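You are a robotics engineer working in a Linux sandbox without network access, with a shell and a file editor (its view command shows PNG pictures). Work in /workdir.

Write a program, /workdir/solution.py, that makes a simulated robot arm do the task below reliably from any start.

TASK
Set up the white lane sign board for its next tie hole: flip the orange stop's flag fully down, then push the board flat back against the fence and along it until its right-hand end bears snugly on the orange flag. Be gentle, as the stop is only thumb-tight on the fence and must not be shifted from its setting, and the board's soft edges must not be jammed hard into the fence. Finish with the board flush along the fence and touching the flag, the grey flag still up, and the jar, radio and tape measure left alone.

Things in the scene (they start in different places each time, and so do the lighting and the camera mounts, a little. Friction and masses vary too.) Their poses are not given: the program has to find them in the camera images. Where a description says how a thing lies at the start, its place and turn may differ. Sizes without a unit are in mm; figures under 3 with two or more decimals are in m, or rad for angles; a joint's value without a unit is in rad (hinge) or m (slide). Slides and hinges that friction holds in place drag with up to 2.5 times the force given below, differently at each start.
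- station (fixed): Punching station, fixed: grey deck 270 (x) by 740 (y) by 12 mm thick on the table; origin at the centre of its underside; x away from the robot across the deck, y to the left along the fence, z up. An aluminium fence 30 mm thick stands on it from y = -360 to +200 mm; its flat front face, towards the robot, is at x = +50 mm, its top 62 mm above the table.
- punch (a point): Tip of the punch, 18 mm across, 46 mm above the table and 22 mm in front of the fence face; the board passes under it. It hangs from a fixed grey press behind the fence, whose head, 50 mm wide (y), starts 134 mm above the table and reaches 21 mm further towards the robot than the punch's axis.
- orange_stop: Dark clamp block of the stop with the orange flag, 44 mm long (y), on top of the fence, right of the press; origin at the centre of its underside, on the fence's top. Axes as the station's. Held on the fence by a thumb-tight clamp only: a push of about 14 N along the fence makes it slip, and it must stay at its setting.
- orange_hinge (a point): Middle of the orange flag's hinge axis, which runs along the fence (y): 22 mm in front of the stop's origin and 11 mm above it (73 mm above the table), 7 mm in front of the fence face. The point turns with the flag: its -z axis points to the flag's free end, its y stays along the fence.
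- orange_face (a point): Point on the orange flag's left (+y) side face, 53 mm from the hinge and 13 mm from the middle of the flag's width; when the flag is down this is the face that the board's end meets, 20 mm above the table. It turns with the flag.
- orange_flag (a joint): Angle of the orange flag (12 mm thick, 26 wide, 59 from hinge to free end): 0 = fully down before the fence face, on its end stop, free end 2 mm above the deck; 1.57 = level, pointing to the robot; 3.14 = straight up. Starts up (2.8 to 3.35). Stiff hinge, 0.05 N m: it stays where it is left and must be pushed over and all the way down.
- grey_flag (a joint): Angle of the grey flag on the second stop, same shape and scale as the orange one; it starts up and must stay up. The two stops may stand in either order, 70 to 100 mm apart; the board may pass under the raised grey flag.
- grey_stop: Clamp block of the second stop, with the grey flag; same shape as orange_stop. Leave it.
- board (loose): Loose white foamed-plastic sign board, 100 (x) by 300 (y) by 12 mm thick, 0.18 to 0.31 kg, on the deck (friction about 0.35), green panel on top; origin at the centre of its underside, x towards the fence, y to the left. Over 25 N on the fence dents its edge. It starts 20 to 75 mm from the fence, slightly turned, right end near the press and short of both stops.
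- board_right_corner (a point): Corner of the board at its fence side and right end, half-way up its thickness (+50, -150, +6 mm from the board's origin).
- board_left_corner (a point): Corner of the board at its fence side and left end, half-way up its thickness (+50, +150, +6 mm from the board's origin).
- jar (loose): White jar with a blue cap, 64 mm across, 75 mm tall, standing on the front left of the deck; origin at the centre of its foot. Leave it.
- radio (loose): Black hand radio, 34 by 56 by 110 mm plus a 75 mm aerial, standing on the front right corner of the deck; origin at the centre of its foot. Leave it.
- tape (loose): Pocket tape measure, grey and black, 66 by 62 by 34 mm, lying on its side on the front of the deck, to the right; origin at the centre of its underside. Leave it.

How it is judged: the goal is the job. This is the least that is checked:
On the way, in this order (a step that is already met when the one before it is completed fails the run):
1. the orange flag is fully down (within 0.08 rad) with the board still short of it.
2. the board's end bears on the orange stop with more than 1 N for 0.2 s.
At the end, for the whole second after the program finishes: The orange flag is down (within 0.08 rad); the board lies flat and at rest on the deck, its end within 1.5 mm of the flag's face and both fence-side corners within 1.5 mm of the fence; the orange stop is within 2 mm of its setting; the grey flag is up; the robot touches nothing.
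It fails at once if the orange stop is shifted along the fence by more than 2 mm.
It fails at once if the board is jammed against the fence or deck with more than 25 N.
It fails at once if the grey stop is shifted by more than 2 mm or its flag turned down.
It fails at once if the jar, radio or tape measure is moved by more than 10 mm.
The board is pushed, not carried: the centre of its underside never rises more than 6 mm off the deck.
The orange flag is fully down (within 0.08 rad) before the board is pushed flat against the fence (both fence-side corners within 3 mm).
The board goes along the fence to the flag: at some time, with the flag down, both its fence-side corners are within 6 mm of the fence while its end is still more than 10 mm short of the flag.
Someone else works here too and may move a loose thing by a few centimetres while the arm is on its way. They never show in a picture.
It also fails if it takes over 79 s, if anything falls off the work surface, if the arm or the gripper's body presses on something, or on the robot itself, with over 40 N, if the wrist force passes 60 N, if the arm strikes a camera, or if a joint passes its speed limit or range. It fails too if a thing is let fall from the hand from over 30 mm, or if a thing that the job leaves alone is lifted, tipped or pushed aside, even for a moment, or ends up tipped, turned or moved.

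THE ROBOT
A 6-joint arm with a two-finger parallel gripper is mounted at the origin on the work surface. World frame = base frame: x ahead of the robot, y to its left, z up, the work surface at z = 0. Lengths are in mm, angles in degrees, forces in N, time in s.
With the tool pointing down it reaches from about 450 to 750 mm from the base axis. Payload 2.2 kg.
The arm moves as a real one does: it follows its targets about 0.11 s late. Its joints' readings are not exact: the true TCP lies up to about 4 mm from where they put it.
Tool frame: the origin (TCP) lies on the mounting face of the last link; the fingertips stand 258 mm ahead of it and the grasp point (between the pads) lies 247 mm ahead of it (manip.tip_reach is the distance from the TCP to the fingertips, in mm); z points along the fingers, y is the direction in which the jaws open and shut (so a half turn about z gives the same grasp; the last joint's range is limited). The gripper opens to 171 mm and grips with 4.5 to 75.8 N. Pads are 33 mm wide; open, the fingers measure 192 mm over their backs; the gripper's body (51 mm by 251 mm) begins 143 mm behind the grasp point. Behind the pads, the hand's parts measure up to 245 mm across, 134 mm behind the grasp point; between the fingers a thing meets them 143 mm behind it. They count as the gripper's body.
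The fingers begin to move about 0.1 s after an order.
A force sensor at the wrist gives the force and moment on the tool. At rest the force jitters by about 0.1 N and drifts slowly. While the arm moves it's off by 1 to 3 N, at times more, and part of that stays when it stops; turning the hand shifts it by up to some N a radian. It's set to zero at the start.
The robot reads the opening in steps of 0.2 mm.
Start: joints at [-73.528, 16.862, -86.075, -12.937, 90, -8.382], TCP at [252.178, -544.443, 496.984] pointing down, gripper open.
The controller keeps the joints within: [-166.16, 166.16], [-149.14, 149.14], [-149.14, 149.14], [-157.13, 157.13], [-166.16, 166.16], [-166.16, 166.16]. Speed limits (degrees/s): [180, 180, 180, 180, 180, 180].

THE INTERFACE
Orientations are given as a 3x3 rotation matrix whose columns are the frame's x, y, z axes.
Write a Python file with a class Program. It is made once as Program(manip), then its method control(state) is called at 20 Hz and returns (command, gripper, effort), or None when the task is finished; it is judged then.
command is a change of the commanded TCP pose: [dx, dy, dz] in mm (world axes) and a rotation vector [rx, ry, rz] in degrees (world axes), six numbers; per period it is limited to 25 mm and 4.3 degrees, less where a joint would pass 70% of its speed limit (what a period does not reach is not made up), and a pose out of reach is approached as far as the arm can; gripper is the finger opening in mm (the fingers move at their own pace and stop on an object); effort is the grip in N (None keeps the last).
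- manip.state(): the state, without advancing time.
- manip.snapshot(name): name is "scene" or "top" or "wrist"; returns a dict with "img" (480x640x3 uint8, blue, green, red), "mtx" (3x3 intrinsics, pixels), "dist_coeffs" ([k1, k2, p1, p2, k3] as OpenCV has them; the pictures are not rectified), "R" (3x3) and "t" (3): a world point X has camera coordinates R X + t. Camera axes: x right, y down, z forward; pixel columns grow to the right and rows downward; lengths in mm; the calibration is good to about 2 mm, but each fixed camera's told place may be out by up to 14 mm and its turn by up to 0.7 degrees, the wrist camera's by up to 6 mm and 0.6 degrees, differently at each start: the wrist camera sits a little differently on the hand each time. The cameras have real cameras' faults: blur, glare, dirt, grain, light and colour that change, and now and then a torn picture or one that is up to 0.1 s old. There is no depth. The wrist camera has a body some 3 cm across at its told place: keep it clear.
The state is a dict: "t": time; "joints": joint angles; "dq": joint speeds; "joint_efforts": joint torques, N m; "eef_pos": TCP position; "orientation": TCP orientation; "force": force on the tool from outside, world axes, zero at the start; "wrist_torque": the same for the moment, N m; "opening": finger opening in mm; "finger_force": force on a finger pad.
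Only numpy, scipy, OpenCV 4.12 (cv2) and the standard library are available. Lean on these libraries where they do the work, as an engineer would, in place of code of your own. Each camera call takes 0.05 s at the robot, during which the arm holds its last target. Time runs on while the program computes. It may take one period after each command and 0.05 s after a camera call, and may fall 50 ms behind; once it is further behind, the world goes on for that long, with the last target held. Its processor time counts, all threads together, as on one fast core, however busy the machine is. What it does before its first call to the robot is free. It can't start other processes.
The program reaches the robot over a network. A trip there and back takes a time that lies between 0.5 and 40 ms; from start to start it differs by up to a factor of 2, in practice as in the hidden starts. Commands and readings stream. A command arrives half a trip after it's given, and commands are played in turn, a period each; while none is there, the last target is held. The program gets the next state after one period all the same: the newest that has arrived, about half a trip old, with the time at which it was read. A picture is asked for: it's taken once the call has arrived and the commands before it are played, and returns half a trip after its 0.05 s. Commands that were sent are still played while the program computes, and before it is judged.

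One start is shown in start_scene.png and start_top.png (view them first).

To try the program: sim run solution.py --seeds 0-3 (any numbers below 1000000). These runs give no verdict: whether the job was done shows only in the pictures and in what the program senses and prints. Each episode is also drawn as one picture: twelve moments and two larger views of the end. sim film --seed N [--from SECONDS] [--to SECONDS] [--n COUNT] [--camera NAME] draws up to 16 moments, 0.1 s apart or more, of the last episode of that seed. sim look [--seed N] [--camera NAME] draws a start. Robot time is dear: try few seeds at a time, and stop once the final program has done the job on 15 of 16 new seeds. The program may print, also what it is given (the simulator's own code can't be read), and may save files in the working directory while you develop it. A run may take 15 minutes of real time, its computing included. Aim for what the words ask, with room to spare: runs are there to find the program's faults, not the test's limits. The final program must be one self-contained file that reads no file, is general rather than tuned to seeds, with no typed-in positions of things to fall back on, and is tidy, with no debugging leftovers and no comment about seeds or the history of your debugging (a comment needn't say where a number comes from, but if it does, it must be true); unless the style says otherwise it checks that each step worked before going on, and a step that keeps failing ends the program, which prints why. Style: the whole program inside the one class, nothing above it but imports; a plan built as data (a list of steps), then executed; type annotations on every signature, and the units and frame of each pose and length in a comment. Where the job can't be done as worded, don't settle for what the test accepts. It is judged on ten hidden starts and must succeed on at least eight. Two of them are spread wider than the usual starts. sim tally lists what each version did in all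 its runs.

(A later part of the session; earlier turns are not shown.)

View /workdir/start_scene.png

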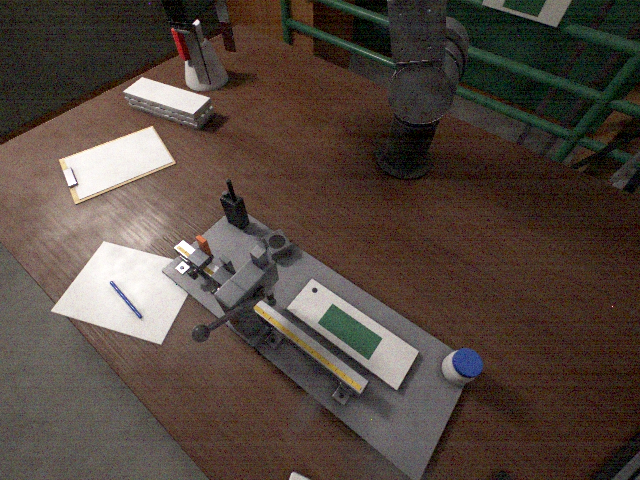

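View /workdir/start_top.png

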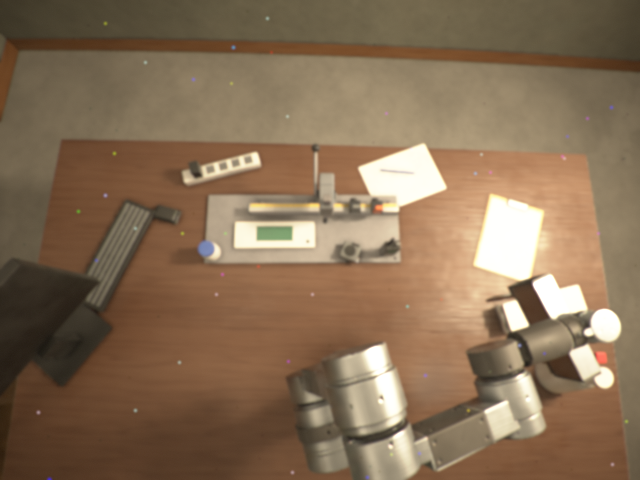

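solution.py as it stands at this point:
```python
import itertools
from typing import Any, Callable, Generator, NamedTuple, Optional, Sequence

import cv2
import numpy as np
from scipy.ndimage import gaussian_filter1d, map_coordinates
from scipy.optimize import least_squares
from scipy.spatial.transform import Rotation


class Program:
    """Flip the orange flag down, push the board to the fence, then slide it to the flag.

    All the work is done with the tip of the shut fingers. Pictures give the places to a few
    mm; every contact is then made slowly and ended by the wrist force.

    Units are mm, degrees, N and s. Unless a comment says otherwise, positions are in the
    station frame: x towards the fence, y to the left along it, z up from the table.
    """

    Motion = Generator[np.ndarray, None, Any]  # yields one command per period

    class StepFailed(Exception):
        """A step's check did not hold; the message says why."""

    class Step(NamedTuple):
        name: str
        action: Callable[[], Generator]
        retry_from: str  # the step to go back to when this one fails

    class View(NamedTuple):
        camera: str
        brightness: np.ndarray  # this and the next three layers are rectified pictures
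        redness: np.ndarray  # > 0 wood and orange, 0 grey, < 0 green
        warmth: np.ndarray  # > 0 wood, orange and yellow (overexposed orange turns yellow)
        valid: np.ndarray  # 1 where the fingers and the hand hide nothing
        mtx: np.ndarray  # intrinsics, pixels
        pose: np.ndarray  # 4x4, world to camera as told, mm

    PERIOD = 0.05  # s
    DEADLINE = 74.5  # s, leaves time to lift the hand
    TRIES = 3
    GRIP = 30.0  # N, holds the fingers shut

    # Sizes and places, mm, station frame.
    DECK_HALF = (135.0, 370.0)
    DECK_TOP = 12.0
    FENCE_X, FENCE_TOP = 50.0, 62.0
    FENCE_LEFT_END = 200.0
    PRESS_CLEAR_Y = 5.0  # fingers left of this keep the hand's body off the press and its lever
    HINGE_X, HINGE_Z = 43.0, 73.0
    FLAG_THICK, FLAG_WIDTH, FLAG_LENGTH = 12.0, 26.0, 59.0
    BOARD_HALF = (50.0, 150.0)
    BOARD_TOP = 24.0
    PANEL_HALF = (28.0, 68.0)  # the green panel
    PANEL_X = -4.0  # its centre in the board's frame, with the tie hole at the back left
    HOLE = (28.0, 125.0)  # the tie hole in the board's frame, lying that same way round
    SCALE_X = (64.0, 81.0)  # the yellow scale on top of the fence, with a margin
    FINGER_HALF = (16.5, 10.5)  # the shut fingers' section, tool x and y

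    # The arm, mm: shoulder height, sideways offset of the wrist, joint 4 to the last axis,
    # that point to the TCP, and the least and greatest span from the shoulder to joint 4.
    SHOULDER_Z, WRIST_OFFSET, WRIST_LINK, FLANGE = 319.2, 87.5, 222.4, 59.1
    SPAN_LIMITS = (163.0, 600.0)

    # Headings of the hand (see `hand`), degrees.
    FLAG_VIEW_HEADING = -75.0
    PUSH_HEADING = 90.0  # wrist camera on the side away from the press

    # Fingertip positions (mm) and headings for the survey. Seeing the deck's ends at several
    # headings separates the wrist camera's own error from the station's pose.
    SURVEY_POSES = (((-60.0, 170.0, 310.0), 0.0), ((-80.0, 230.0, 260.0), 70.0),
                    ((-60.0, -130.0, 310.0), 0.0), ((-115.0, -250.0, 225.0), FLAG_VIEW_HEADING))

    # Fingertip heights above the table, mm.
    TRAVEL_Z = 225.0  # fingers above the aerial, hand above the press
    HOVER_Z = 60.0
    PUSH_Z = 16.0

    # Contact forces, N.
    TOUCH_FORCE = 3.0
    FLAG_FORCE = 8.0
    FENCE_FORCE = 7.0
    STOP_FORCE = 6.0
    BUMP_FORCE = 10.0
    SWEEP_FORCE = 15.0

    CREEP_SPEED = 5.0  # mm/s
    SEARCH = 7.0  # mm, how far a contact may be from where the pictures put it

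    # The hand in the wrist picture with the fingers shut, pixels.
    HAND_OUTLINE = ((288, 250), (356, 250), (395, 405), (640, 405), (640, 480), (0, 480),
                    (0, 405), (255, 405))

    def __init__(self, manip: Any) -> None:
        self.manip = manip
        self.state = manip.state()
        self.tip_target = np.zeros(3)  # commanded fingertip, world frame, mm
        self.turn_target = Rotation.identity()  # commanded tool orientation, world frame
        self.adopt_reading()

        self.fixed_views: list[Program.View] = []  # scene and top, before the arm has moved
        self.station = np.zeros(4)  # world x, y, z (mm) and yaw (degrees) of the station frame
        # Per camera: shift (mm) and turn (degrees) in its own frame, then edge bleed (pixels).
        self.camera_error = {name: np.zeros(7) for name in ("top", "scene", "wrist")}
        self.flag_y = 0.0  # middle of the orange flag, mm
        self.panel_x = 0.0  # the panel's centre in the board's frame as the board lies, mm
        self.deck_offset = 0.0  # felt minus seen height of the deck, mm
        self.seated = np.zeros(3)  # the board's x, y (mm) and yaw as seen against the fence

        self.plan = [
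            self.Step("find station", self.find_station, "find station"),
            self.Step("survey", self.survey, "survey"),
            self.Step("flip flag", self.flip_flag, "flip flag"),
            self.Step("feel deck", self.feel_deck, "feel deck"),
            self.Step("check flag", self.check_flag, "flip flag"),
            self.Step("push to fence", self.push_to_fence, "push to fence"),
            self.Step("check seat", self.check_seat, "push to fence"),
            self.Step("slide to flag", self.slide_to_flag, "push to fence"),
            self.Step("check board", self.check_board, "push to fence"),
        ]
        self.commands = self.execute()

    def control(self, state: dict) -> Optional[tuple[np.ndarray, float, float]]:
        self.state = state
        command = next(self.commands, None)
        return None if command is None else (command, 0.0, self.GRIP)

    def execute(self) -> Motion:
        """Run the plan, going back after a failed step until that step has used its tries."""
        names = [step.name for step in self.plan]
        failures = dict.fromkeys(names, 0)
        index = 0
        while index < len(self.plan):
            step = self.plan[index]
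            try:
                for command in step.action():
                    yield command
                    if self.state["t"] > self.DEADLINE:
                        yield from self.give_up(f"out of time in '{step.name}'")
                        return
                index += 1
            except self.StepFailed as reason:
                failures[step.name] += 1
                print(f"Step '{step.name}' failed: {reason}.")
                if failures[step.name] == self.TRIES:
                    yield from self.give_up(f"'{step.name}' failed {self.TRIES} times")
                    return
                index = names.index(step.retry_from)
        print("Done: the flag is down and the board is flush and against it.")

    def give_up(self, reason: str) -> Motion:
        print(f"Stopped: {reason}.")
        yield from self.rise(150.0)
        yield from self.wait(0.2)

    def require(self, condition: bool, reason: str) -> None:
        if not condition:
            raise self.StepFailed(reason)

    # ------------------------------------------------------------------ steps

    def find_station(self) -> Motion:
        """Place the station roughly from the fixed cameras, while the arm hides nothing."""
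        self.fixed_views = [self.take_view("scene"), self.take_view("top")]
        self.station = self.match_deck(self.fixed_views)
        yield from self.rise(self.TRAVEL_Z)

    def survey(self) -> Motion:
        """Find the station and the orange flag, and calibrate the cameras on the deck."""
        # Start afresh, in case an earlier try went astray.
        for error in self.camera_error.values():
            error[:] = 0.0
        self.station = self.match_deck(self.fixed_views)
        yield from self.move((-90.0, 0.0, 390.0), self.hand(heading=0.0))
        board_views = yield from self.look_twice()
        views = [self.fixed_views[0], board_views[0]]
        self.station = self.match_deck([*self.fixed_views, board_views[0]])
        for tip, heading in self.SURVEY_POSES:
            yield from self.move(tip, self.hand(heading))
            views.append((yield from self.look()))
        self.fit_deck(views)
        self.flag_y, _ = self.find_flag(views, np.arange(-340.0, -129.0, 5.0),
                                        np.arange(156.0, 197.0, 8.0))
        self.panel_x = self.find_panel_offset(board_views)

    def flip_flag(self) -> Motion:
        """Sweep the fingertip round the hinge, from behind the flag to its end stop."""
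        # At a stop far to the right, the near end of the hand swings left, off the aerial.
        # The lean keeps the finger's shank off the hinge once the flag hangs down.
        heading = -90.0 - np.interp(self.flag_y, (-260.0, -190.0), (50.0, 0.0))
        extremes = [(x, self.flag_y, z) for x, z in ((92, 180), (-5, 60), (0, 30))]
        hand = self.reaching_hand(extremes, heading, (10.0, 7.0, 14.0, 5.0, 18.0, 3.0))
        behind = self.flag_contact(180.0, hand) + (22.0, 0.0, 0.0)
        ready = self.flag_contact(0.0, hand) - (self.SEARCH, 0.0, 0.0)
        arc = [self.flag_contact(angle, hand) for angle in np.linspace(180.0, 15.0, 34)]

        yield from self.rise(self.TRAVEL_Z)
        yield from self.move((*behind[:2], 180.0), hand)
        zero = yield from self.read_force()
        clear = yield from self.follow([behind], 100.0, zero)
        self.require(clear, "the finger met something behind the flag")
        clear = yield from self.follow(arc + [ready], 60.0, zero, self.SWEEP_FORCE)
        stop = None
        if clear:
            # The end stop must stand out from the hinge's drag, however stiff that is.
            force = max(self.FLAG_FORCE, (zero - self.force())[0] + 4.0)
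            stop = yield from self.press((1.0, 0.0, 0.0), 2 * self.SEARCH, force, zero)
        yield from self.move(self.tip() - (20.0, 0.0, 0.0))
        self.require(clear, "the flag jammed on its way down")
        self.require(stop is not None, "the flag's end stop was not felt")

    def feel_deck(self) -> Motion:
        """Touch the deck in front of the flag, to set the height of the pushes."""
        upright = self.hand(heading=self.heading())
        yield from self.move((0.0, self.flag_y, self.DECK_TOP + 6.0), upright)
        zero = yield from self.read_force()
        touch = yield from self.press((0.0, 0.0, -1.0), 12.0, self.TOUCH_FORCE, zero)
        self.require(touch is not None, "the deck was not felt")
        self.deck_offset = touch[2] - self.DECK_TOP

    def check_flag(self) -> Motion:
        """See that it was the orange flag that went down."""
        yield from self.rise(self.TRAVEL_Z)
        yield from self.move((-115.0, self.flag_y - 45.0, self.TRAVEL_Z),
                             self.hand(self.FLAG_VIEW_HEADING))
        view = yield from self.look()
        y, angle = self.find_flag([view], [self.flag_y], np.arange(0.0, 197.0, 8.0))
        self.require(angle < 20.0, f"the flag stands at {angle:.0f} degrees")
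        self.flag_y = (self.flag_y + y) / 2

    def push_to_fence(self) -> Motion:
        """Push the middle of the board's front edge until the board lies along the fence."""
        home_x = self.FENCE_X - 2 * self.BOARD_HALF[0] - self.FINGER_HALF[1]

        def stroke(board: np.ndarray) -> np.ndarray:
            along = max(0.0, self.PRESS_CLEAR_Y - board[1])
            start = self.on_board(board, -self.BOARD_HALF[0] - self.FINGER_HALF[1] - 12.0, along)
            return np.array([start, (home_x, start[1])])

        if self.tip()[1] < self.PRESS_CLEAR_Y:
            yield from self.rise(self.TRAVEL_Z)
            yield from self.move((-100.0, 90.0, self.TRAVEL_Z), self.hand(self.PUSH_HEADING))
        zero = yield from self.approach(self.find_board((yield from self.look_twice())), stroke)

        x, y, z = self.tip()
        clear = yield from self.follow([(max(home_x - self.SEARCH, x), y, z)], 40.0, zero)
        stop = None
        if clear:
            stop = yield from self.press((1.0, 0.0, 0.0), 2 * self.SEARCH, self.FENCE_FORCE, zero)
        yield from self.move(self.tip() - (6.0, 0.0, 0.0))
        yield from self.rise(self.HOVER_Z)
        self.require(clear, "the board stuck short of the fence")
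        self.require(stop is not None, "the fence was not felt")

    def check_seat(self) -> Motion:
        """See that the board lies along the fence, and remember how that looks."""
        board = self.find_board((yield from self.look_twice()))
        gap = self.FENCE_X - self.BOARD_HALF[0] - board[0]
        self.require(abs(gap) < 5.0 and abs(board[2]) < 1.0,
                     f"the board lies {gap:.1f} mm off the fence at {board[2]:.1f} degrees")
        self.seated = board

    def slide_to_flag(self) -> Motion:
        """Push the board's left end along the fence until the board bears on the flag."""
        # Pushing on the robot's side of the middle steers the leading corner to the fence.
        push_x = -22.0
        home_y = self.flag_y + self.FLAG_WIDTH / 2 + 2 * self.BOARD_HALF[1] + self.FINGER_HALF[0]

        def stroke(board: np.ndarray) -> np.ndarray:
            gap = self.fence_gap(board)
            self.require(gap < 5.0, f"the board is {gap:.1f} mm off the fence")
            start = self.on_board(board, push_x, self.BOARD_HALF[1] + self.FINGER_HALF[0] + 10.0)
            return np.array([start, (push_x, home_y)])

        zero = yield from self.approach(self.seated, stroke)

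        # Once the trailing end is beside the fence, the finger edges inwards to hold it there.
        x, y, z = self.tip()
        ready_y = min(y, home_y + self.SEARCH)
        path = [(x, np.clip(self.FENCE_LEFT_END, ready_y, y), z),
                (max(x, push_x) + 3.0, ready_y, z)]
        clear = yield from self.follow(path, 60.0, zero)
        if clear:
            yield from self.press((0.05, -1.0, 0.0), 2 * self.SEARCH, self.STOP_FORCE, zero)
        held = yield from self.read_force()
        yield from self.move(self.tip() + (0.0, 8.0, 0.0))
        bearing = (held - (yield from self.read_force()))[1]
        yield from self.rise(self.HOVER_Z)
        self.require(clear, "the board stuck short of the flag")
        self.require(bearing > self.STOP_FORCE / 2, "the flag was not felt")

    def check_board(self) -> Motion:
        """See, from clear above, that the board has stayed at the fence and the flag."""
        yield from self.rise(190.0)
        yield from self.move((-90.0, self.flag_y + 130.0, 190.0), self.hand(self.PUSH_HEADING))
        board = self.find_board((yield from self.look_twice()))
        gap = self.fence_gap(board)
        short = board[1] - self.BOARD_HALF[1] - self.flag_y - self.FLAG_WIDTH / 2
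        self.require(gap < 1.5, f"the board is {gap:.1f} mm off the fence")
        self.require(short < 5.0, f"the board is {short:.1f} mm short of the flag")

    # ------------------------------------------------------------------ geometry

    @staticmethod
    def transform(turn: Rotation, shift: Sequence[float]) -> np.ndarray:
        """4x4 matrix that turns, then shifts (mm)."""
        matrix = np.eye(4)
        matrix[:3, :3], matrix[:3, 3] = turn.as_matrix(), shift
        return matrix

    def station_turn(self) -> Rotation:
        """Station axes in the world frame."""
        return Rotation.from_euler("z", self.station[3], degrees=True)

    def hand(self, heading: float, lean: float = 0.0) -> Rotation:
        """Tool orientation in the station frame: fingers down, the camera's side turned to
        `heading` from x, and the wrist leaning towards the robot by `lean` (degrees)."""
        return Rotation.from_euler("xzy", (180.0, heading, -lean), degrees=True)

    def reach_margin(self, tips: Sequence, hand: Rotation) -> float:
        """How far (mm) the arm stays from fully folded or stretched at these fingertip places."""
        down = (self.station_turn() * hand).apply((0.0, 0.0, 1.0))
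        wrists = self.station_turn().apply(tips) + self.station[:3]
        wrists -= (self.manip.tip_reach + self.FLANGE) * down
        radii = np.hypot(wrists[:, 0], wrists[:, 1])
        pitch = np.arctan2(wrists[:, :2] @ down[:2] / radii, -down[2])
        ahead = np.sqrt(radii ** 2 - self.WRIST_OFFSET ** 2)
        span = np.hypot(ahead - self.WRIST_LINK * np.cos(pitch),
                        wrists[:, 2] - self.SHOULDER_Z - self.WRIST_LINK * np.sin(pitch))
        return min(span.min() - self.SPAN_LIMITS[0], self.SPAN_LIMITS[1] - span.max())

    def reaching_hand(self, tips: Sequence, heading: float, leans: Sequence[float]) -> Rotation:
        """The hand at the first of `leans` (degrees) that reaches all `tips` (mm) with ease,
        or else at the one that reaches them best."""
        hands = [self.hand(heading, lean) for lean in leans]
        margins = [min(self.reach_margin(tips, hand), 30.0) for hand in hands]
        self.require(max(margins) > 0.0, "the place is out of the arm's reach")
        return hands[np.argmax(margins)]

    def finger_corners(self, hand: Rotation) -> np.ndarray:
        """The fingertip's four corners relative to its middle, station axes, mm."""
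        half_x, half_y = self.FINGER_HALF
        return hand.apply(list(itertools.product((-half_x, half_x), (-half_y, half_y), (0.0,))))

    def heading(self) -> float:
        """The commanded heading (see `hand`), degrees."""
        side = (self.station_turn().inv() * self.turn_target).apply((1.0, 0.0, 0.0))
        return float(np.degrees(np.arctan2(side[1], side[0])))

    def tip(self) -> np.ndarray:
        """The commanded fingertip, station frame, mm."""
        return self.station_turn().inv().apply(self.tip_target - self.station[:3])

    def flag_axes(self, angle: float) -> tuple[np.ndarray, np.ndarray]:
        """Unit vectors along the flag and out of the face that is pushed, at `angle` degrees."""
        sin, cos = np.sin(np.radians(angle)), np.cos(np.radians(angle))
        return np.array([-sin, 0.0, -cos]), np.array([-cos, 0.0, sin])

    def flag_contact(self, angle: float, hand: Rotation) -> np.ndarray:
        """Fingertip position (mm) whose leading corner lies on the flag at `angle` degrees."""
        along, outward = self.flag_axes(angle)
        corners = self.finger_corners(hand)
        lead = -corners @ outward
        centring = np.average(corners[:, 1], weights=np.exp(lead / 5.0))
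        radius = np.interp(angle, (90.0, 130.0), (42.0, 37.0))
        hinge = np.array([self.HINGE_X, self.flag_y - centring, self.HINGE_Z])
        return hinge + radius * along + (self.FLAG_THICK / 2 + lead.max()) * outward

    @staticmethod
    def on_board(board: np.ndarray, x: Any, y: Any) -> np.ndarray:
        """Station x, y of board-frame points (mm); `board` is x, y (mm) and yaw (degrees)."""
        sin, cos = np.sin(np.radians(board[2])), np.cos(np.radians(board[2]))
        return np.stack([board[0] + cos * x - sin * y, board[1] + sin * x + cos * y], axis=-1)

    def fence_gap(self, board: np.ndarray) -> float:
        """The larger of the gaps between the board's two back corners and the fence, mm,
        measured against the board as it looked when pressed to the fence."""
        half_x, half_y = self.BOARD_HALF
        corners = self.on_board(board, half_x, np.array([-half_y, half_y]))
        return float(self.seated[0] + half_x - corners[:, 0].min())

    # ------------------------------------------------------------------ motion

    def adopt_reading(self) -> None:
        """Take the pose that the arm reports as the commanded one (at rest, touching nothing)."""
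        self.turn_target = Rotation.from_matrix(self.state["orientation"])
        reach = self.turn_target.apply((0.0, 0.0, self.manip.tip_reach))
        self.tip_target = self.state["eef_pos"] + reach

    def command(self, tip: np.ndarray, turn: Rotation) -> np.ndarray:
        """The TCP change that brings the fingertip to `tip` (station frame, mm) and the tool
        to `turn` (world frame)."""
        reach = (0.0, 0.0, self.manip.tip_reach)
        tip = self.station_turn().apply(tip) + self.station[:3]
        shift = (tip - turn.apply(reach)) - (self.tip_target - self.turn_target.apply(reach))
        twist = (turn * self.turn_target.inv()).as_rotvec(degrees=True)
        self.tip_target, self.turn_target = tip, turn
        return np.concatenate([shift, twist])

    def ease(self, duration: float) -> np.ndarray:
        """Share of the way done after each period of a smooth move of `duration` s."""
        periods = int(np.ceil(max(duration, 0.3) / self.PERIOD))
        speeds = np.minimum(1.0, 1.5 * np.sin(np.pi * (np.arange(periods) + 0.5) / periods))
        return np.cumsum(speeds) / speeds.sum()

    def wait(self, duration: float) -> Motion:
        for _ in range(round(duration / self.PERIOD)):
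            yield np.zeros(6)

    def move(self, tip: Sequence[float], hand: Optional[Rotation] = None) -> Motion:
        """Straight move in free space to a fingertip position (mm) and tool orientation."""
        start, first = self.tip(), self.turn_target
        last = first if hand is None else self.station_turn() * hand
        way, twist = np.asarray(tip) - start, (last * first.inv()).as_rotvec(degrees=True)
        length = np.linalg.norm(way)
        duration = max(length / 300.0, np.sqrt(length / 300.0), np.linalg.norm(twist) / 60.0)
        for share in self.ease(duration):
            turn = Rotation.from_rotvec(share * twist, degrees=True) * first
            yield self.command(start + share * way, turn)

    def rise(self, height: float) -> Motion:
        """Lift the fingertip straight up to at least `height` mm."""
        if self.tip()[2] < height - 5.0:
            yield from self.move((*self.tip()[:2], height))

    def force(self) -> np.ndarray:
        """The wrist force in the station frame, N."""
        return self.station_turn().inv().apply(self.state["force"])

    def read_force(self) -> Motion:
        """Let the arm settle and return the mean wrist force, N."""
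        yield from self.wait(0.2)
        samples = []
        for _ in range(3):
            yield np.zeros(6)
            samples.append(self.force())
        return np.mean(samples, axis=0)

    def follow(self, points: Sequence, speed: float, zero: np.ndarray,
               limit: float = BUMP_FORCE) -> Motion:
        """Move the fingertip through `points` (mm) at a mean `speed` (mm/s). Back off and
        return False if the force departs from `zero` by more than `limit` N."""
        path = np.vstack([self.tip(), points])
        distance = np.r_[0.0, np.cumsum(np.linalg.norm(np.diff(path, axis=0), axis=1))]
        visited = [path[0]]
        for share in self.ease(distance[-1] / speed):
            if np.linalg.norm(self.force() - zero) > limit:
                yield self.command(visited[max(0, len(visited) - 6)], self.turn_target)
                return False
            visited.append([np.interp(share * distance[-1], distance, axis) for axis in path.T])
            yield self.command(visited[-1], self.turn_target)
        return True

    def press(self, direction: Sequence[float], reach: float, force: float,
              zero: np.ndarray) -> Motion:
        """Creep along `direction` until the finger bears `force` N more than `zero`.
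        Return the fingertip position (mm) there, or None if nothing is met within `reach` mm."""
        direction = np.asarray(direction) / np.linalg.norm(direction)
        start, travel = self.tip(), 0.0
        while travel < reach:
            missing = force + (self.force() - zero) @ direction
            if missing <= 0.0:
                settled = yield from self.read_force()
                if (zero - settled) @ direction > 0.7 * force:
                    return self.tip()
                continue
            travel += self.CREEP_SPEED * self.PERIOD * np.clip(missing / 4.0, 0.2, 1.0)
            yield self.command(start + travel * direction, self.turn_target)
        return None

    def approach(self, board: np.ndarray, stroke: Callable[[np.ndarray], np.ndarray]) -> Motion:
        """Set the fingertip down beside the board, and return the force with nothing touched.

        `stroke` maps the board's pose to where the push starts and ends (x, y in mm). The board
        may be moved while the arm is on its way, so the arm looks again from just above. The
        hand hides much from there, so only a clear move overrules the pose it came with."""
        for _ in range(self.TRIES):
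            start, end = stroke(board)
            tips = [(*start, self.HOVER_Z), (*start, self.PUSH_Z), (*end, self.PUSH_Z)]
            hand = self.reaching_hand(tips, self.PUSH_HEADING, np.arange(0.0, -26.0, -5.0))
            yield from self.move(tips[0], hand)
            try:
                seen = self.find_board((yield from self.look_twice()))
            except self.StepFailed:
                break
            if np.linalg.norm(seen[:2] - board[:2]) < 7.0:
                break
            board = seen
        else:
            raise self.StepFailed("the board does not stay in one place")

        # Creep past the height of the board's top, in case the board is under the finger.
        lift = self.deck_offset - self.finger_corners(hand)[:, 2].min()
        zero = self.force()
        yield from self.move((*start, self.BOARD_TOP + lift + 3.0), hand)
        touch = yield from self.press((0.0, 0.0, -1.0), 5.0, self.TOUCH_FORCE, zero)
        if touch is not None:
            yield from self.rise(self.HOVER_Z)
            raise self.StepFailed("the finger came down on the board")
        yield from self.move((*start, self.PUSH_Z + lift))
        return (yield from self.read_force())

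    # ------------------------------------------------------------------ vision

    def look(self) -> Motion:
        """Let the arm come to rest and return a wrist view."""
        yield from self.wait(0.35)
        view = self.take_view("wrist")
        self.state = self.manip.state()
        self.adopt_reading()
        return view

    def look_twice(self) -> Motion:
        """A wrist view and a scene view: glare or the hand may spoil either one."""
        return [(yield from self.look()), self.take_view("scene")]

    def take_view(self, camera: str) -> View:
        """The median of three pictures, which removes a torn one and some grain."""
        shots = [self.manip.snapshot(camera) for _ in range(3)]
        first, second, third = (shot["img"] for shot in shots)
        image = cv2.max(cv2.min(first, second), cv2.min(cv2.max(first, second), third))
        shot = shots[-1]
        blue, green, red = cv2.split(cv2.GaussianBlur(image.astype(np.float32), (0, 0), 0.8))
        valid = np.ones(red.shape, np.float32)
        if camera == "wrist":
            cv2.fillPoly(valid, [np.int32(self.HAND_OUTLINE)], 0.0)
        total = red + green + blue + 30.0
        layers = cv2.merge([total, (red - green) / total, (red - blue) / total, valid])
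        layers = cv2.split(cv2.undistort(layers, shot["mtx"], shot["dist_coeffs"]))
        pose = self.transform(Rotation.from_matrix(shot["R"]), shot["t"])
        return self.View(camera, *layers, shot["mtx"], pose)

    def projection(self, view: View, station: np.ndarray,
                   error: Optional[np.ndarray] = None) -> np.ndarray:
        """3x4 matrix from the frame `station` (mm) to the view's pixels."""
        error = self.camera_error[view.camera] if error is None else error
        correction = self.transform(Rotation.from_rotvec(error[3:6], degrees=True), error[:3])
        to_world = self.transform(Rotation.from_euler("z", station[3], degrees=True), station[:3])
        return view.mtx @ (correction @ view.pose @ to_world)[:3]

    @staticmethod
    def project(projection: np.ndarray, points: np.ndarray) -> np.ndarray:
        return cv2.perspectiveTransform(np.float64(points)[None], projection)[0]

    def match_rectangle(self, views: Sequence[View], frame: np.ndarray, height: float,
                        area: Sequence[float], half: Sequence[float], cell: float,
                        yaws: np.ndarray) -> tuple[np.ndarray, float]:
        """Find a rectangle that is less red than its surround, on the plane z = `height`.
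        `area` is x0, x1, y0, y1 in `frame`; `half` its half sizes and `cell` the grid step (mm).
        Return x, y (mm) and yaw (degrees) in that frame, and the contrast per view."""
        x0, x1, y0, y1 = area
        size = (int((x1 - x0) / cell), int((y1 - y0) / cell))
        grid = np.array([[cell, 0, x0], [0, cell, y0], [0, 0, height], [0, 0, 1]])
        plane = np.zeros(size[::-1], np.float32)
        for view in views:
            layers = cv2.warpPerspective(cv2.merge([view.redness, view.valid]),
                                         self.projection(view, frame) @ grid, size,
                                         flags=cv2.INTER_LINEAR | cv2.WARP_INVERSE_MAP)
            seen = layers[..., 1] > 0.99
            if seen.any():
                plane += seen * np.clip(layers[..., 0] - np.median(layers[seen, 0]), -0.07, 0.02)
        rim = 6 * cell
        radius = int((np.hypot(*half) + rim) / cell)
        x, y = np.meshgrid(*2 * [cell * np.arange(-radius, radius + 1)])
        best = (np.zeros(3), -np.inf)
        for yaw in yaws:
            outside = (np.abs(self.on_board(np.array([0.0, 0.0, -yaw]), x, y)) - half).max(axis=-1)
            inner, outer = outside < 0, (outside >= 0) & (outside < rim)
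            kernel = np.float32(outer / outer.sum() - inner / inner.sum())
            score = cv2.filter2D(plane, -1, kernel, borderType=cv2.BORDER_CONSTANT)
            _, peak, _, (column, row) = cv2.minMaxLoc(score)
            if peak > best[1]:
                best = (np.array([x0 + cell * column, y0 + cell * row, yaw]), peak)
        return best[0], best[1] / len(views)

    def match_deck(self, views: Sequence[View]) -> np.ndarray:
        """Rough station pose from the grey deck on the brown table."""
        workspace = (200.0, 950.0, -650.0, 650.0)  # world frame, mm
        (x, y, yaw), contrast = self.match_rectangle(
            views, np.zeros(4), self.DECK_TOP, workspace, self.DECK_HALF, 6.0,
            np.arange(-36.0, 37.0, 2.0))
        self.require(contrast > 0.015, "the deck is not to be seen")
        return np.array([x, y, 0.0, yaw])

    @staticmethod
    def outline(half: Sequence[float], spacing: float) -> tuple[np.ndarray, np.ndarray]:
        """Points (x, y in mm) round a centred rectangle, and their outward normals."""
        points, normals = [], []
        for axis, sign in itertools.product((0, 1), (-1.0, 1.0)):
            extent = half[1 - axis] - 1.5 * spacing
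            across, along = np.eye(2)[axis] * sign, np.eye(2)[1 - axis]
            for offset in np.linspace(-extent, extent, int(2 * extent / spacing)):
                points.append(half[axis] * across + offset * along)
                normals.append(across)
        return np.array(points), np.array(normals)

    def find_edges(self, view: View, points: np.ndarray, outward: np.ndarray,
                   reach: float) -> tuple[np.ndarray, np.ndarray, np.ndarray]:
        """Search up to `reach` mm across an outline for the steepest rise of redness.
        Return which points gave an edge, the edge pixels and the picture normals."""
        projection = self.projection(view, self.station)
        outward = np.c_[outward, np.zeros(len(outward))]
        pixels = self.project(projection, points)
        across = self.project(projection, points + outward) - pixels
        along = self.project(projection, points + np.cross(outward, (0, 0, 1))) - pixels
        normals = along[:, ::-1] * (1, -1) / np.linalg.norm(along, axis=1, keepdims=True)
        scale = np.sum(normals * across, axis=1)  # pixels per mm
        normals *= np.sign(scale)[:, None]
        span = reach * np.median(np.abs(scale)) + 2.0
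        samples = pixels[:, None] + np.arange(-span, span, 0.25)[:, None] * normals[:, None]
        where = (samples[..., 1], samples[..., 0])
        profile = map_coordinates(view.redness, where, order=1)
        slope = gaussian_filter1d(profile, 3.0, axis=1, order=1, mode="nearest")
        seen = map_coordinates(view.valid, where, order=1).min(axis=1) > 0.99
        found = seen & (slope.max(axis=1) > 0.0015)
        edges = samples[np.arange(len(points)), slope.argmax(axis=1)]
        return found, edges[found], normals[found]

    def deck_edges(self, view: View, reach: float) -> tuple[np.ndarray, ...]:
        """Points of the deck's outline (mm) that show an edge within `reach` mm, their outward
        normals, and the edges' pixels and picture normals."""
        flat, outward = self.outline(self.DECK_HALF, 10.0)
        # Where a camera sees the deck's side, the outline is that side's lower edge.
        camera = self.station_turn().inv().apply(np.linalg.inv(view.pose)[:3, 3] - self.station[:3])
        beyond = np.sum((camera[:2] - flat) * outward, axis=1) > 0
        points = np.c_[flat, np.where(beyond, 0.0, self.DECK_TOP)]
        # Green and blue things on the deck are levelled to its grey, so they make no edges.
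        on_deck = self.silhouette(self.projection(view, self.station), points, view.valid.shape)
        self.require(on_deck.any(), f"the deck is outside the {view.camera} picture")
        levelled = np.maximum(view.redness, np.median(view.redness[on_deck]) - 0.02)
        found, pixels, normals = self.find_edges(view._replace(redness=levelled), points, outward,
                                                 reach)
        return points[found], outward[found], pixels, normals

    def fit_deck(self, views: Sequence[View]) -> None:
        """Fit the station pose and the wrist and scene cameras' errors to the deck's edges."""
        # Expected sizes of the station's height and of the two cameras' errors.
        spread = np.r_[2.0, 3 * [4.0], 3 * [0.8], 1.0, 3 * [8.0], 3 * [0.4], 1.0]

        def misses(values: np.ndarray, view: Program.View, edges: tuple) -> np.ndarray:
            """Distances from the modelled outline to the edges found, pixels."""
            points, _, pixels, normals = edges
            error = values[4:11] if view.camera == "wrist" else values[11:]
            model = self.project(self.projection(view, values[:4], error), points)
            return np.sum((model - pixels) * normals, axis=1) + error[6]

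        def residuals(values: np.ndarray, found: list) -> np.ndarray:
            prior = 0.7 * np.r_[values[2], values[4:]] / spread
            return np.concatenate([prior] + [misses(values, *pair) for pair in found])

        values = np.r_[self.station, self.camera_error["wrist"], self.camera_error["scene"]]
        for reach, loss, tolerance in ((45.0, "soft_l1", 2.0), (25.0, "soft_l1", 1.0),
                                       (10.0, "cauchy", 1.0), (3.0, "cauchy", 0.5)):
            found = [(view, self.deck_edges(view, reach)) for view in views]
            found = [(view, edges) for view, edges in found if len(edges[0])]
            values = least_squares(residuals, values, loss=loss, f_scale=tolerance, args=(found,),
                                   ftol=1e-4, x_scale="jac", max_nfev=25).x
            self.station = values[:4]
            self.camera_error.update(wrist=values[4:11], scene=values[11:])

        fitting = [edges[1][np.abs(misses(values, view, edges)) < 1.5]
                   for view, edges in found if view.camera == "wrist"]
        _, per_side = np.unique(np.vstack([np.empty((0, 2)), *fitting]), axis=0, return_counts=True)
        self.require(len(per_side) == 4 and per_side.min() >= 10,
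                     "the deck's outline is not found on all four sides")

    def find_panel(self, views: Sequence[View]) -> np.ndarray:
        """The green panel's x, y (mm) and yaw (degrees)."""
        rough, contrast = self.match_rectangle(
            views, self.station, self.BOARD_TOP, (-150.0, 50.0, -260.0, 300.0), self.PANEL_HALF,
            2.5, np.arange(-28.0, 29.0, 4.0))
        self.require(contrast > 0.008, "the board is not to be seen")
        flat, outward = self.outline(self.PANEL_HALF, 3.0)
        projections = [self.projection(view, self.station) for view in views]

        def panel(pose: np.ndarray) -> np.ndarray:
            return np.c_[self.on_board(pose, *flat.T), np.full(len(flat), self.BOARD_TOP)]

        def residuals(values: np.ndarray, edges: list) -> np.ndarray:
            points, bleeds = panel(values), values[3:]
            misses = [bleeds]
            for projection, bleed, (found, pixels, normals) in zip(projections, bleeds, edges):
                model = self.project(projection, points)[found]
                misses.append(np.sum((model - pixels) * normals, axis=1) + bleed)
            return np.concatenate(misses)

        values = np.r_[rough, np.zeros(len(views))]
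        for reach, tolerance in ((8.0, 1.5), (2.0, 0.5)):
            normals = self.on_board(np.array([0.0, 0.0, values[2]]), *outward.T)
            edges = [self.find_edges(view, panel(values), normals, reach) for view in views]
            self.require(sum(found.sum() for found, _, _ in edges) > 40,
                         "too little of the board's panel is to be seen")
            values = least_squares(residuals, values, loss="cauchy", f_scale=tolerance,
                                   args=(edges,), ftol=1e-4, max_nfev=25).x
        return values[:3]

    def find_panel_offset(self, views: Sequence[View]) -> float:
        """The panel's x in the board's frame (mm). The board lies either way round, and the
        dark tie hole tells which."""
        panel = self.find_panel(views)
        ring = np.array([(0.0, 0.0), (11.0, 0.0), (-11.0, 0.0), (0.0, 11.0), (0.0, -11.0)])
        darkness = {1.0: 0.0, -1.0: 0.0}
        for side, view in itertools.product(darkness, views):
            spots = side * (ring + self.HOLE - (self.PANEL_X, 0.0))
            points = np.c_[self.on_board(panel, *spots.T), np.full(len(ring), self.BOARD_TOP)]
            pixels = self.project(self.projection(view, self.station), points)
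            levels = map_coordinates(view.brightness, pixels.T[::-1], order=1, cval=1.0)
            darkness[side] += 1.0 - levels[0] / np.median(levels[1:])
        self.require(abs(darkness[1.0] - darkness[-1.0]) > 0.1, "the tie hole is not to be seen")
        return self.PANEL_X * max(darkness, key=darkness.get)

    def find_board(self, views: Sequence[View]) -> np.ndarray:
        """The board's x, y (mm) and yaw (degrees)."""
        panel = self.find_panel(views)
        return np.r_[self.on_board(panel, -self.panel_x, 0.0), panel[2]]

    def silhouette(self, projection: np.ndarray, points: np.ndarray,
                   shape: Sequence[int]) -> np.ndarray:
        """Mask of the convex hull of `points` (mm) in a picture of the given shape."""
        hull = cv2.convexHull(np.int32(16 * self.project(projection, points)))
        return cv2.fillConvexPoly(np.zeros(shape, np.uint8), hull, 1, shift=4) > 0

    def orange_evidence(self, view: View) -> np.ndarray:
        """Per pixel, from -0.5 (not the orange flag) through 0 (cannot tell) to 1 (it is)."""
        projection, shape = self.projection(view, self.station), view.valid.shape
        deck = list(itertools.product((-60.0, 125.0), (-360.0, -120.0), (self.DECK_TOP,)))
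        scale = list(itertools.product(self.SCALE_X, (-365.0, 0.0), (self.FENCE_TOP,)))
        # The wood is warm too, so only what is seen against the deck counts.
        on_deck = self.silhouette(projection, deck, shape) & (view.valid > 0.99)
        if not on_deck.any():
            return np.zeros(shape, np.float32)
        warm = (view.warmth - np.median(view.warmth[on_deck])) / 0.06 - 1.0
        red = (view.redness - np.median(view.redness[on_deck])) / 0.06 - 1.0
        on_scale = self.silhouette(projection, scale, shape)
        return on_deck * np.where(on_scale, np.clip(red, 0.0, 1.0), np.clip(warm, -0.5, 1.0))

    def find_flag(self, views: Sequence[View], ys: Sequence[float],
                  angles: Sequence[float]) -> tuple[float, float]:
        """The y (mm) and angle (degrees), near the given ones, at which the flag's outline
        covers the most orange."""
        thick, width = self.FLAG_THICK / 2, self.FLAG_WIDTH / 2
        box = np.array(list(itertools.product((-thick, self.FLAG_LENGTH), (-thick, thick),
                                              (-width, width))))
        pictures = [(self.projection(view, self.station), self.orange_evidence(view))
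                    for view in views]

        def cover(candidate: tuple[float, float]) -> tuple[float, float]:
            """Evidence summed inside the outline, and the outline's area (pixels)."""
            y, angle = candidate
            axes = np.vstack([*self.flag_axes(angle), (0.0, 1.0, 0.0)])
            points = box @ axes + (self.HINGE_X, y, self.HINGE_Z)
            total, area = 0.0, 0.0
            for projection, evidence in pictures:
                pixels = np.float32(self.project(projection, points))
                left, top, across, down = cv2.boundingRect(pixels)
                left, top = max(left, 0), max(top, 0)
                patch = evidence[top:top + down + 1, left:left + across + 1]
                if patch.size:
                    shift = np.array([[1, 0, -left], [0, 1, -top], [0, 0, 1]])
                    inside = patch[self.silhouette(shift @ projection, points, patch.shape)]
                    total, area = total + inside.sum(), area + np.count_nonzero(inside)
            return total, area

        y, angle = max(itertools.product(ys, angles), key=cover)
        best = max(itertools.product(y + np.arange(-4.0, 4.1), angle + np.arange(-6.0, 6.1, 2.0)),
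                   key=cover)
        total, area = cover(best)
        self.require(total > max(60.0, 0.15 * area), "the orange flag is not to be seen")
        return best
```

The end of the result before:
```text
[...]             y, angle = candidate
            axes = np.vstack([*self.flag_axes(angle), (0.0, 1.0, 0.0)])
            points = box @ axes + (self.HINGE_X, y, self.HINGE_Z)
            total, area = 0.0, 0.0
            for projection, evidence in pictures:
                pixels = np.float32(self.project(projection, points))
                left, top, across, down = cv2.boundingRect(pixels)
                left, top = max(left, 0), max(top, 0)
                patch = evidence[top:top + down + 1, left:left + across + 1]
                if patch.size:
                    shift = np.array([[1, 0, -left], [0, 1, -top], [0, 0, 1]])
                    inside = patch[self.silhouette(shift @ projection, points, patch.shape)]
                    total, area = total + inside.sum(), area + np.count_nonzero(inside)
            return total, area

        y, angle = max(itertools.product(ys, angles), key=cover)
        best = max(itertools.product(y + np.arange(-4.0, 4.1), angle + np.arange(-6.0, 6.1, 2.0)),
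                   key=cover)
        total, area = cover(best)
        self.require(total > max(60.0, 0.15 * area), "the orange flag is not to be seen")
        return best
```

```bash
cd /workdir; python3 - <<'E'
s=open('solution.py').read()
def rep(a,b):
    global s
    assert s.count(a)==1,a
    s=s.replace(a,b)
rep('''float, float]]:
        self.state = state''','''float, float]]:
        """The next TCP change (world frame, mm and degrees), opening (mm) and grip (N)."""
        self.state = state''')
rep('''        print(f"Stopped: {reason}.")
''','''        """Say why, and lift the fingertip clear of the board and the flags."""
        print(f"Stopped: {reason}.")
''')
rep('''        extremes = [(x''','''        # The sweep's farthest and nearest fingertip positions (mm) decide the lean (degrees).
        extremes = [(x''')
rep('''    def wait(self, duration: float) -> Motion:
''','''    def wait(self, duration: float) -> Motion:
        """Hold the target for `duration` s."""
''')
rep('''points: np.ndarray) -> np.ndarray:
        return cv2.persp''','''points: np.ndarray) -> np.ndarray:
        """Pixels of `points` (mm, in the projection's frame)."""
        return cv2.persp''')
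rep('''mm short of the flag")

''','''mm short of the flag")
        print(f"The pictures put the board {gap:.1f} mm from the fence "
              f"and {short:.1f} mm from the flag.")

''')
rep('''"""Rough station pose from the grey deck on the brown table."""''','''"""Rough station pose (world x, y, z in mm, yaw) from the grey deck on the brown table."""''')
rep('''        push_x = -22.0
''','''        push_x = -22.0  # mm, board frame; the same in the station frame once it is seated
''')
open('solution.py','w').write(s)
E
awk 'length>100' solution.py; sed -n 305,565p solution.py; sim run solution.py --seeds 100-103
```

```text
        print(f"The pictures put the board {gap:.1f} mm from the fence "
              f"and {short:.1f} mm from the flag.")

    # ------------------------------------------------------------------ geometry

    @staticmethod
    def transform(turn: Rotation, shift: Sequence[float]) -> np.ndarray:
        """4x4 matrix that turns, then shifts (mm)."""
        matrix = np.eye(4)
        matrix[:3, :3], matrix[:3, 3] = turn.as_matrix(), shift
        return matrix

    def station_turn(self) -> Rotation:
        """Station axes in the world frame."""
        return Rotation.from_euler("z", self.station[3], degrees=True)

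    def hand(self, heading: float, lean: float = 0.0) -> Rotation:
        """Tool orientation in the station frame: fingers down, the camera's side turned to
        `heading` from x, and the wrist leaning towards the robot by `lean` (degrees)."""
        return Rotation.from_euler("xzy", (180.0, heading, -lean), degrees=True)

    def reach_margin(self, tips: Sequence, hand: Rotation) -> float:
        """How far (mm) the arm stays from fully folded or stretched at these fingertip places."""
        down = (self.station_turn() * hand).apply((0.0, 0.0, 1.0))
        wrists = self.station_turn().apply(tips) + self.station[:3]
        wrists -= (self.manip.tip_reach + self.FLANGE) * down
        radii = np.hypot(wrists[:, 0], wrists[:, 1])
        pitch = np.arctan2(wrists[:, :2] @ down[:2] / radii, -down[2])
        ahead = np.sqrt(radii ** 2 - self.WRIST_OFFSET ** 2)
        span = np.hypot(ahead - self.WRIST_LINK * np.cos(pitch),
                        wrists[:, 2] - self.SHOULDER_Z - self.WRIST_LINK * np.sin(pitch))
        return min(span.min() - self.SPAN_LIMITS[0], self.SPAN_LIMITS[1] - span.max())

    def reaching_hand(self, tips: Sequence, heading: float, leans: Sequence[float]) -> Rotation:
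        """The hand at the first of `leans` (degrees) that reaches all `tips` (mm) with ease,
        or else at the one that reaches them best."""
        hands = [self.hand(heading, lean) for lean in leans]
        margins = [min(self.reach_margin(tips, hand), 30.0) for hand in hands]
        self.require(max(margins) > 0.0, "the place is out of the arm's reach")
        return hands[np.argmax(margins)]

    def finger_corners(self, hand: Rotation) -> np.ndarray:
        """The fingertip's four corners relative to its middle, station axes, mm."""
        half_x, half_y = self.FINGER_HALF
        return hand.apply(list(itertools.product((-half_x, half_x), (-half_y, half_y), (0.0,))))

    def heading(self) -> float:
        """The commanded heading (see `hand`), degrees."""
        side = (self.station_turn().inv() * self.turn_target).apply((1.0, 0.0, 0.0))
        return float(np.degrees(np.arctan2(side[1], side[0])))

    def tip(self) -> np.ndarray:
        """The commanded fingertip, station frame, mm."""
        return self.station_turn().inv().apply(self.tip_target - self.station[:3])

    def flag_axes(self, angle: float) -> tuple[np.ndarray, np.ndarray]:
        """Unit vectors along the flag and out of the face that is pushed, at `angle` degrees."""
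        sin, cos = np.sin(np.radians(angle)), np.cos(np.radians(angle))
        return np.array([-sin, 0.0, -cos]), np.array([-cos, 0.0, sin])

    def flag_contact(self, angle: float, hand: Rotation) -> np.ndarray:
        """Fingertip position (mm) whose leading corner lies on the flag at `angle` degrees."""
        along, outward = self.flag_axes(angle)
        corners = self.finger_corners(hand)
        lead = -corners @ outward
        centring = np.average(corners[:, 1], weights=np.exp(lead / 5.0))
        radius = np.interp(angle, (90.0, 130.0), (42.0, 37.0))
        hinge = np.array([self.HINGE_X, self.flag_y - centring, self.HINGE_Z])
        return hinge + radius * along + (self.FLAG_THICK / 2 + lead.max()) * outward

    @staticmethod
    def on_board(board: np.ndarray, x: Any, y: Any) -> np.ndarray:
        """Station x, y of board-frame points (mm); `board` is x, y (mm) and yaw (degrees)."""
        sin, cos = np.sin(np.radians(board[2])), np.cos(np.radians(board[2]))
        return np.stack([board[0] + cos * x - sin * y, board[1] + sin * x + cos * y], axis=-1)

    def fence_gap(self, board: np.ndarray) -> float:
        """The larger of the gaps between the board's two back corners and the fence, mm,
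        measured against the board as it looked when pressed to the fence."""
        half_x, half_y = self.BOARD_HALF
        corners = self.on_board(board, half_x, np.array([-half_y, half_y]))
        return float(self.seated[0] + half_x - corners[:, 0].min())

    # ------------------------------------------------------------------ motion

    def adopt_reading(self) -> None:
        """Take the pose that the arm reports as the commanded one (at rest, touching nothing)."""
        self.turn_target = Rotation.from_matrix(self.state["orientation"])
        reach = self.turn_target.apply((0.0, 0.0, self.manip.tip_reach))
        self.tip_target = self.state["eef_pos"] + reach

    def command(self, tip: np.ndarray, turn: Rotation) -> np.ndarray:
        """The TCP change that brings the fingertip to `tip` (station frame, mm) and the tool
        to `turn` (world frame)."""
        reach = (0.0, 0.0, self.manip.tip_reach)
        tip = self.station_turn().apply(tip) + self.station[:3]
        shift = (tip - turn.apply(reach)) - (self.tip_target - self.turn_target.apply(reach))
        twist = (turn * self.turn_target.inv()).as_rotvec(degrees=True)
        self.tip_target, self.turn_target = tip, turn
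        return np.concatenate([shift, twist])

    def ease(self, duration: float) -> np.ndarray:
        """Share of the way done after each period of a smooth move of `duration` s."""
        periods = int(np.ceil(max(duration, 0.3) / self.PERIOD))
        speeds = np.minimum(1.0, 1.5 * np.sin(np.pi * (np.arange(periods) + 0.5) / periods))
        return np.cumsum(speeds) / speeds.sum()

    def wait(self, duration: float) -> Motion:
        """Hold the target for `duration` s."""
        for _ in range(round(duration / self.PERIOD)):
            yield np.zeros(6)

    def move(self, tip: Sequence[float], hand: Optional[Rotation] = None) -> Motion:
        """Straight move in free space to a fingertip position (mm) and tool orientation."""
        start, first = self.tip(), self.turn_target
        last = first if hand is None else self.station_turn() * hand
        way, twist = np.asarray(tip) - start, (last * first.inv()).as_rotvec(degrees=True)
        length = np.linalg.norm(way)
        duration = max(length / 300.0, np.sqrt(length / 300.0), np.linalg.norm(twist) / 60.0)
        for share in self.ease(duration):
            turn = Rotation.from_rotvec(share * twist, degrees=True) * first
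            yield self.command(start + share * way, turn)

    def rise(self, height: float) -> Motion:
        """Lift the fingertip straight up to at least `height` mm."""
        if self.tip()[2] < height - 5.0:
            yield from self.move((*self.tip()[:2], height))

    def force(self) -> np.ndarray:
        """The wrist force in the station frame, N."""
        return self.station_turn().inv().apply(self.state["force"])

    def read_force(self) -> Motion:
        """Let the arm settle and return the mean wrist force, N."""
        yield from self.wait(0.2)
        samples = []
        for _ in range(3):
            yield np.zeros(6)
            samples.append(self.force())
        return np.mean(samples, axis=0)

    def follow(self, points: Sequence, speed: float, zero: np.ndarray,
               limit: float = BUMP_FORCE) -> Motion:
        """Move the fingertip through `points` (mm) at a mean `speed` (mm/s). Back off and
        return False if the force departs from `zero` by more than `limit` N."""
        path = np.vstack([self.tip(), points])
        distance = np.r_[0.0, np.cumsum(np.linalg.norm(np.diff(path, axis=0), axis=1))]
        visited = [path[0]]
        for share in self.ease(distance[-1] / speed):
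            if np.linalg.norm(self.force() - zero) > limit:
                yield self.command(visited[max(0, len(visited) - 6)], self.turn_target)
                return False
            visited.append([np.interp(share * distance[-1], distance, axis) for axis in path.T])
            yield self.command(visited[-1], self.turn_target)
        return True

    def press(self, direction: Sequence[float], reach: float, force: float,
              zero: np.ndarray) -> Motion:
        """Creep along `direction` until the finger bears `force` N more than `zero`.
        Return the fingertip position (mm) there, or None if nothing is met within `reach` mm."""
        direction = np.asarray(direction) / np.linalg.norm(direction)
        start, travel = self.tip(), 0.0
        while travel < reach:
            missing = force + (self.force() - zero) @ direction
            if missing <= 0.0:
                settled = yield from self.read_force()
                if (zero - settled) @ direction > 0.7 * force:
                    return self.tip()
                continue
            travel += self.CREEP_SPEED * self.PERIOD * np.clip(missing / 4.0, 0.2, 1.0)
            yield self.command(start + travel * direction, self.turn_target)
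        return None

    def approach(self, board: np.ndarray, stroke: Callable[[np.ndarray], np.ndarray]) -> Motion:
        """Set the fingertip down beside the board, and return the force with nothing touched.

        `stroke` maps the board's pose to where the push starts and ends (x, y in mm). The board
        may be moved while the arm is on its way, so the arm looks again from just above. The
        hand hides much from there, so only a clear move overrules the pose it came with."""
        for _ in range(self.TRIES):
            start, end = stroke(board)
            tips = [(*start, self.HOVER_Z), (*start, self.PUSH_Z), (*end, self.PUSH_Z)]
            hand = self.reaching_hand(tips, self.PUSH_HEADING, np.arange(0.0, -26.0, -5.0))
            yield from self.move(tips[0], hand)
            try:
                seen = self.find_board((yield from self.look_twice()))
            except self.StepFailed:
                break
            if np.linalg.norm(seen[:2] - board[:2]) < 7.0:
                break
            board = seen
        else:
            raise self.StepFailed("the board does not stay in one place")

        # Creep past the height of the board's top, in case the board is under the finger.
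        lift = self.deck_offset - self.finger_corners(hand)[:, 2].min()
        zero = self.force()
        yield from self.move((*start, self.BOARD_TOP + lift + 3.0), hand)
        touch = yield from self.press((0.0, 0.0, -1.0), 5.0, self.TOUCH_FORCE, zero)
        if touch is not None:
            yield from self.rise(self.HOVER_Z)
            raise self.StepFailed("the finger came down on the board")
        yield from self.move((*start, self.PUSH_Z + lift))
        return (yield from self.read_force())

    # ------------------------------------------------------------------ vision

    def look(self) -> Motion:
        """Let the arm come to rest and return a wrist view."""
        yield from self.wait(0.35)
        view = self.take_view("wrist")
        self.state = self.manip.state()
        self.adopt_reading()
        return view

    def look_twice(self) -> Motion:
        """A wrist view and a scene view: glare or the hand may spoil either one."""
        return [(yield from self.look()), self.take_view("scene")]

    def take_view(self, camera: str) -> View:
        """The median of three pictures, which removes a torn one and some grain."""
        shots = [self.manip.snapshot(camera) for _ in range(3)]
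        first, second, third = (shot["img"] for shot in shots)
        image = cv2.max(cv2.min(first, second), cv2.min(cv2.max(first, second), third))
        shot = shots[-1]
        blue, green, red = cv2.split(cv2.GaussianBlur(image.astype(np.float32), (0, 0), 0.8))
        valid = np.ones(red.shape, np.float32)
        if camera == "wrist":
            cv2.fillPoly(valid, [np.int32(self.HAND_OUTLINE)], 0.0)
        total = red + green + blue + 30.0
        layers = cv2.merge([total, (red - green) / total, (red - blue) / total, valid])
        layers = cv2.split(cv2.undistort(layers, shot["mtx"], shot["dist_coeffs"]))
        pose = self.transform(Rotation.from_matrix(shot["R"]), shot["t"])
        return self.View(camera, *layers, shot["mtx"], pose)

    def projection(self, view: View, station: np.ndarray,
                   error: Optional[np.ndarray] = None) -> np.ndarray:
        """3x4 matrix from the frame `station` (mm) to the view's pixels."""
        error = self.camera_error[view.camera] if error is None else error
        correction = self.transform(Rotation.from_rotvec(error[3:6], degrees=True), error[:3])
        to_world = self.transform(Rotation.from_euler("z", station[3], degrees=True), station[:3])
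        return view.mtx @ (correction @ view.pose @ to_world)[:3]

    @staticmethod
    def project(projection: np.ndarray, points: np.ndarray) -> np.ndarray:
        """Pixels of `points` (mm, in the projection's frame)."""
        return cv2.perspectiveTransform(np.float64(points)[None], projection)[0]

    def match_rectangle(self, views: Sequence[View], frame: np.ndarray, height: float,
                        area: Sequence[float], half: Sequence[float], cell: float,
                        yaws: np.ndarray) -> tuple[np.ndarray, float]:
        """Find a rectangle that is less red than its surround, on the plane z = `height`.
        `area` is x0, x1, y0, y1 in `frame`; `half` its half sizes and `cell` the grid step (mm).
        Return x, y (mm) and yaw (degrees) in that frame, and the contrast per view."""
        x0, x1, y0, y1 = area
        size = (int((x1 - x0) / cell), int((y1 - y0) / cell))
        grid = np.array([[cell, 0, x0], [0, cell, y0], [0, 0, height], [0, 0, 1]])
        plane = np.zeros(size[::-1], np.float32)
        for view in views:
            layers = cv2.warpPerspective(cv2.merge([view.redness, view.valid]),
                                         self.projection(view, frame) @ grid, size,
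seed 100: ran (49.81 s, 1.72 s of it while the program computed)
  peaks (forces smoothed over 0.04 s; joint_speed as a share of its limit): {'wrist_N': 11.56, 'joint_speed': 0.46}
  printed:
    The pictures put the board 0.7 mm from the fence and 1.7 mm from the flag.
    Done: the flag is down and the board is flush and against it.
seed 101: ran (52.12 s, 1.61 s of it while the program computed)
  peaks (forces smoothed over 0.04 s; joint_speed as a share of its limit): {'wrist_N': 10.53, 'joint_speed': 0.49}
  printed:
    The pictures put the board 0.3 mm from the fence and 1.0 mm from the flag.
    Done: the flag is down and the board is flush and against it.
seed 102: ran (51.98 s, 2.02 s of it while the program computed)
  peaks (forces smoothed over 0.04 s; joint_speed as a share of its limit): {'wrist_N': 10.42, 'joint_speed': 0.5}
  printed:
    The pictures put the board 0.6 mm from the fence and 1.2 mm from the flag.
    Done: the flag is down and the board is flush and against it.
seed 103: ran (50.14 s, 1.66 s of it while the program computed)
  peaks (forces smoothed over 0.04 s; joint_speed as a share of its limit): {'wrist_N': 11.59, 'joint_speed': 0.4}
  printed:
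    The pictures put the board 0.3 mm from the fence and 0.7 mm from the flag.
    Done: the flag is down and the board is flush and against it.
seed 100 drawn, picture: /workdir/pics/film_39_100.png
seed 101 drawn, picture: /workdir/pics/film_39_101.png
seed 102 drawn, picture: /workdir/pics/film_39_102.png
seed 103 drawn, picture: /workdir/pics/film_39_103.png
4 run
```

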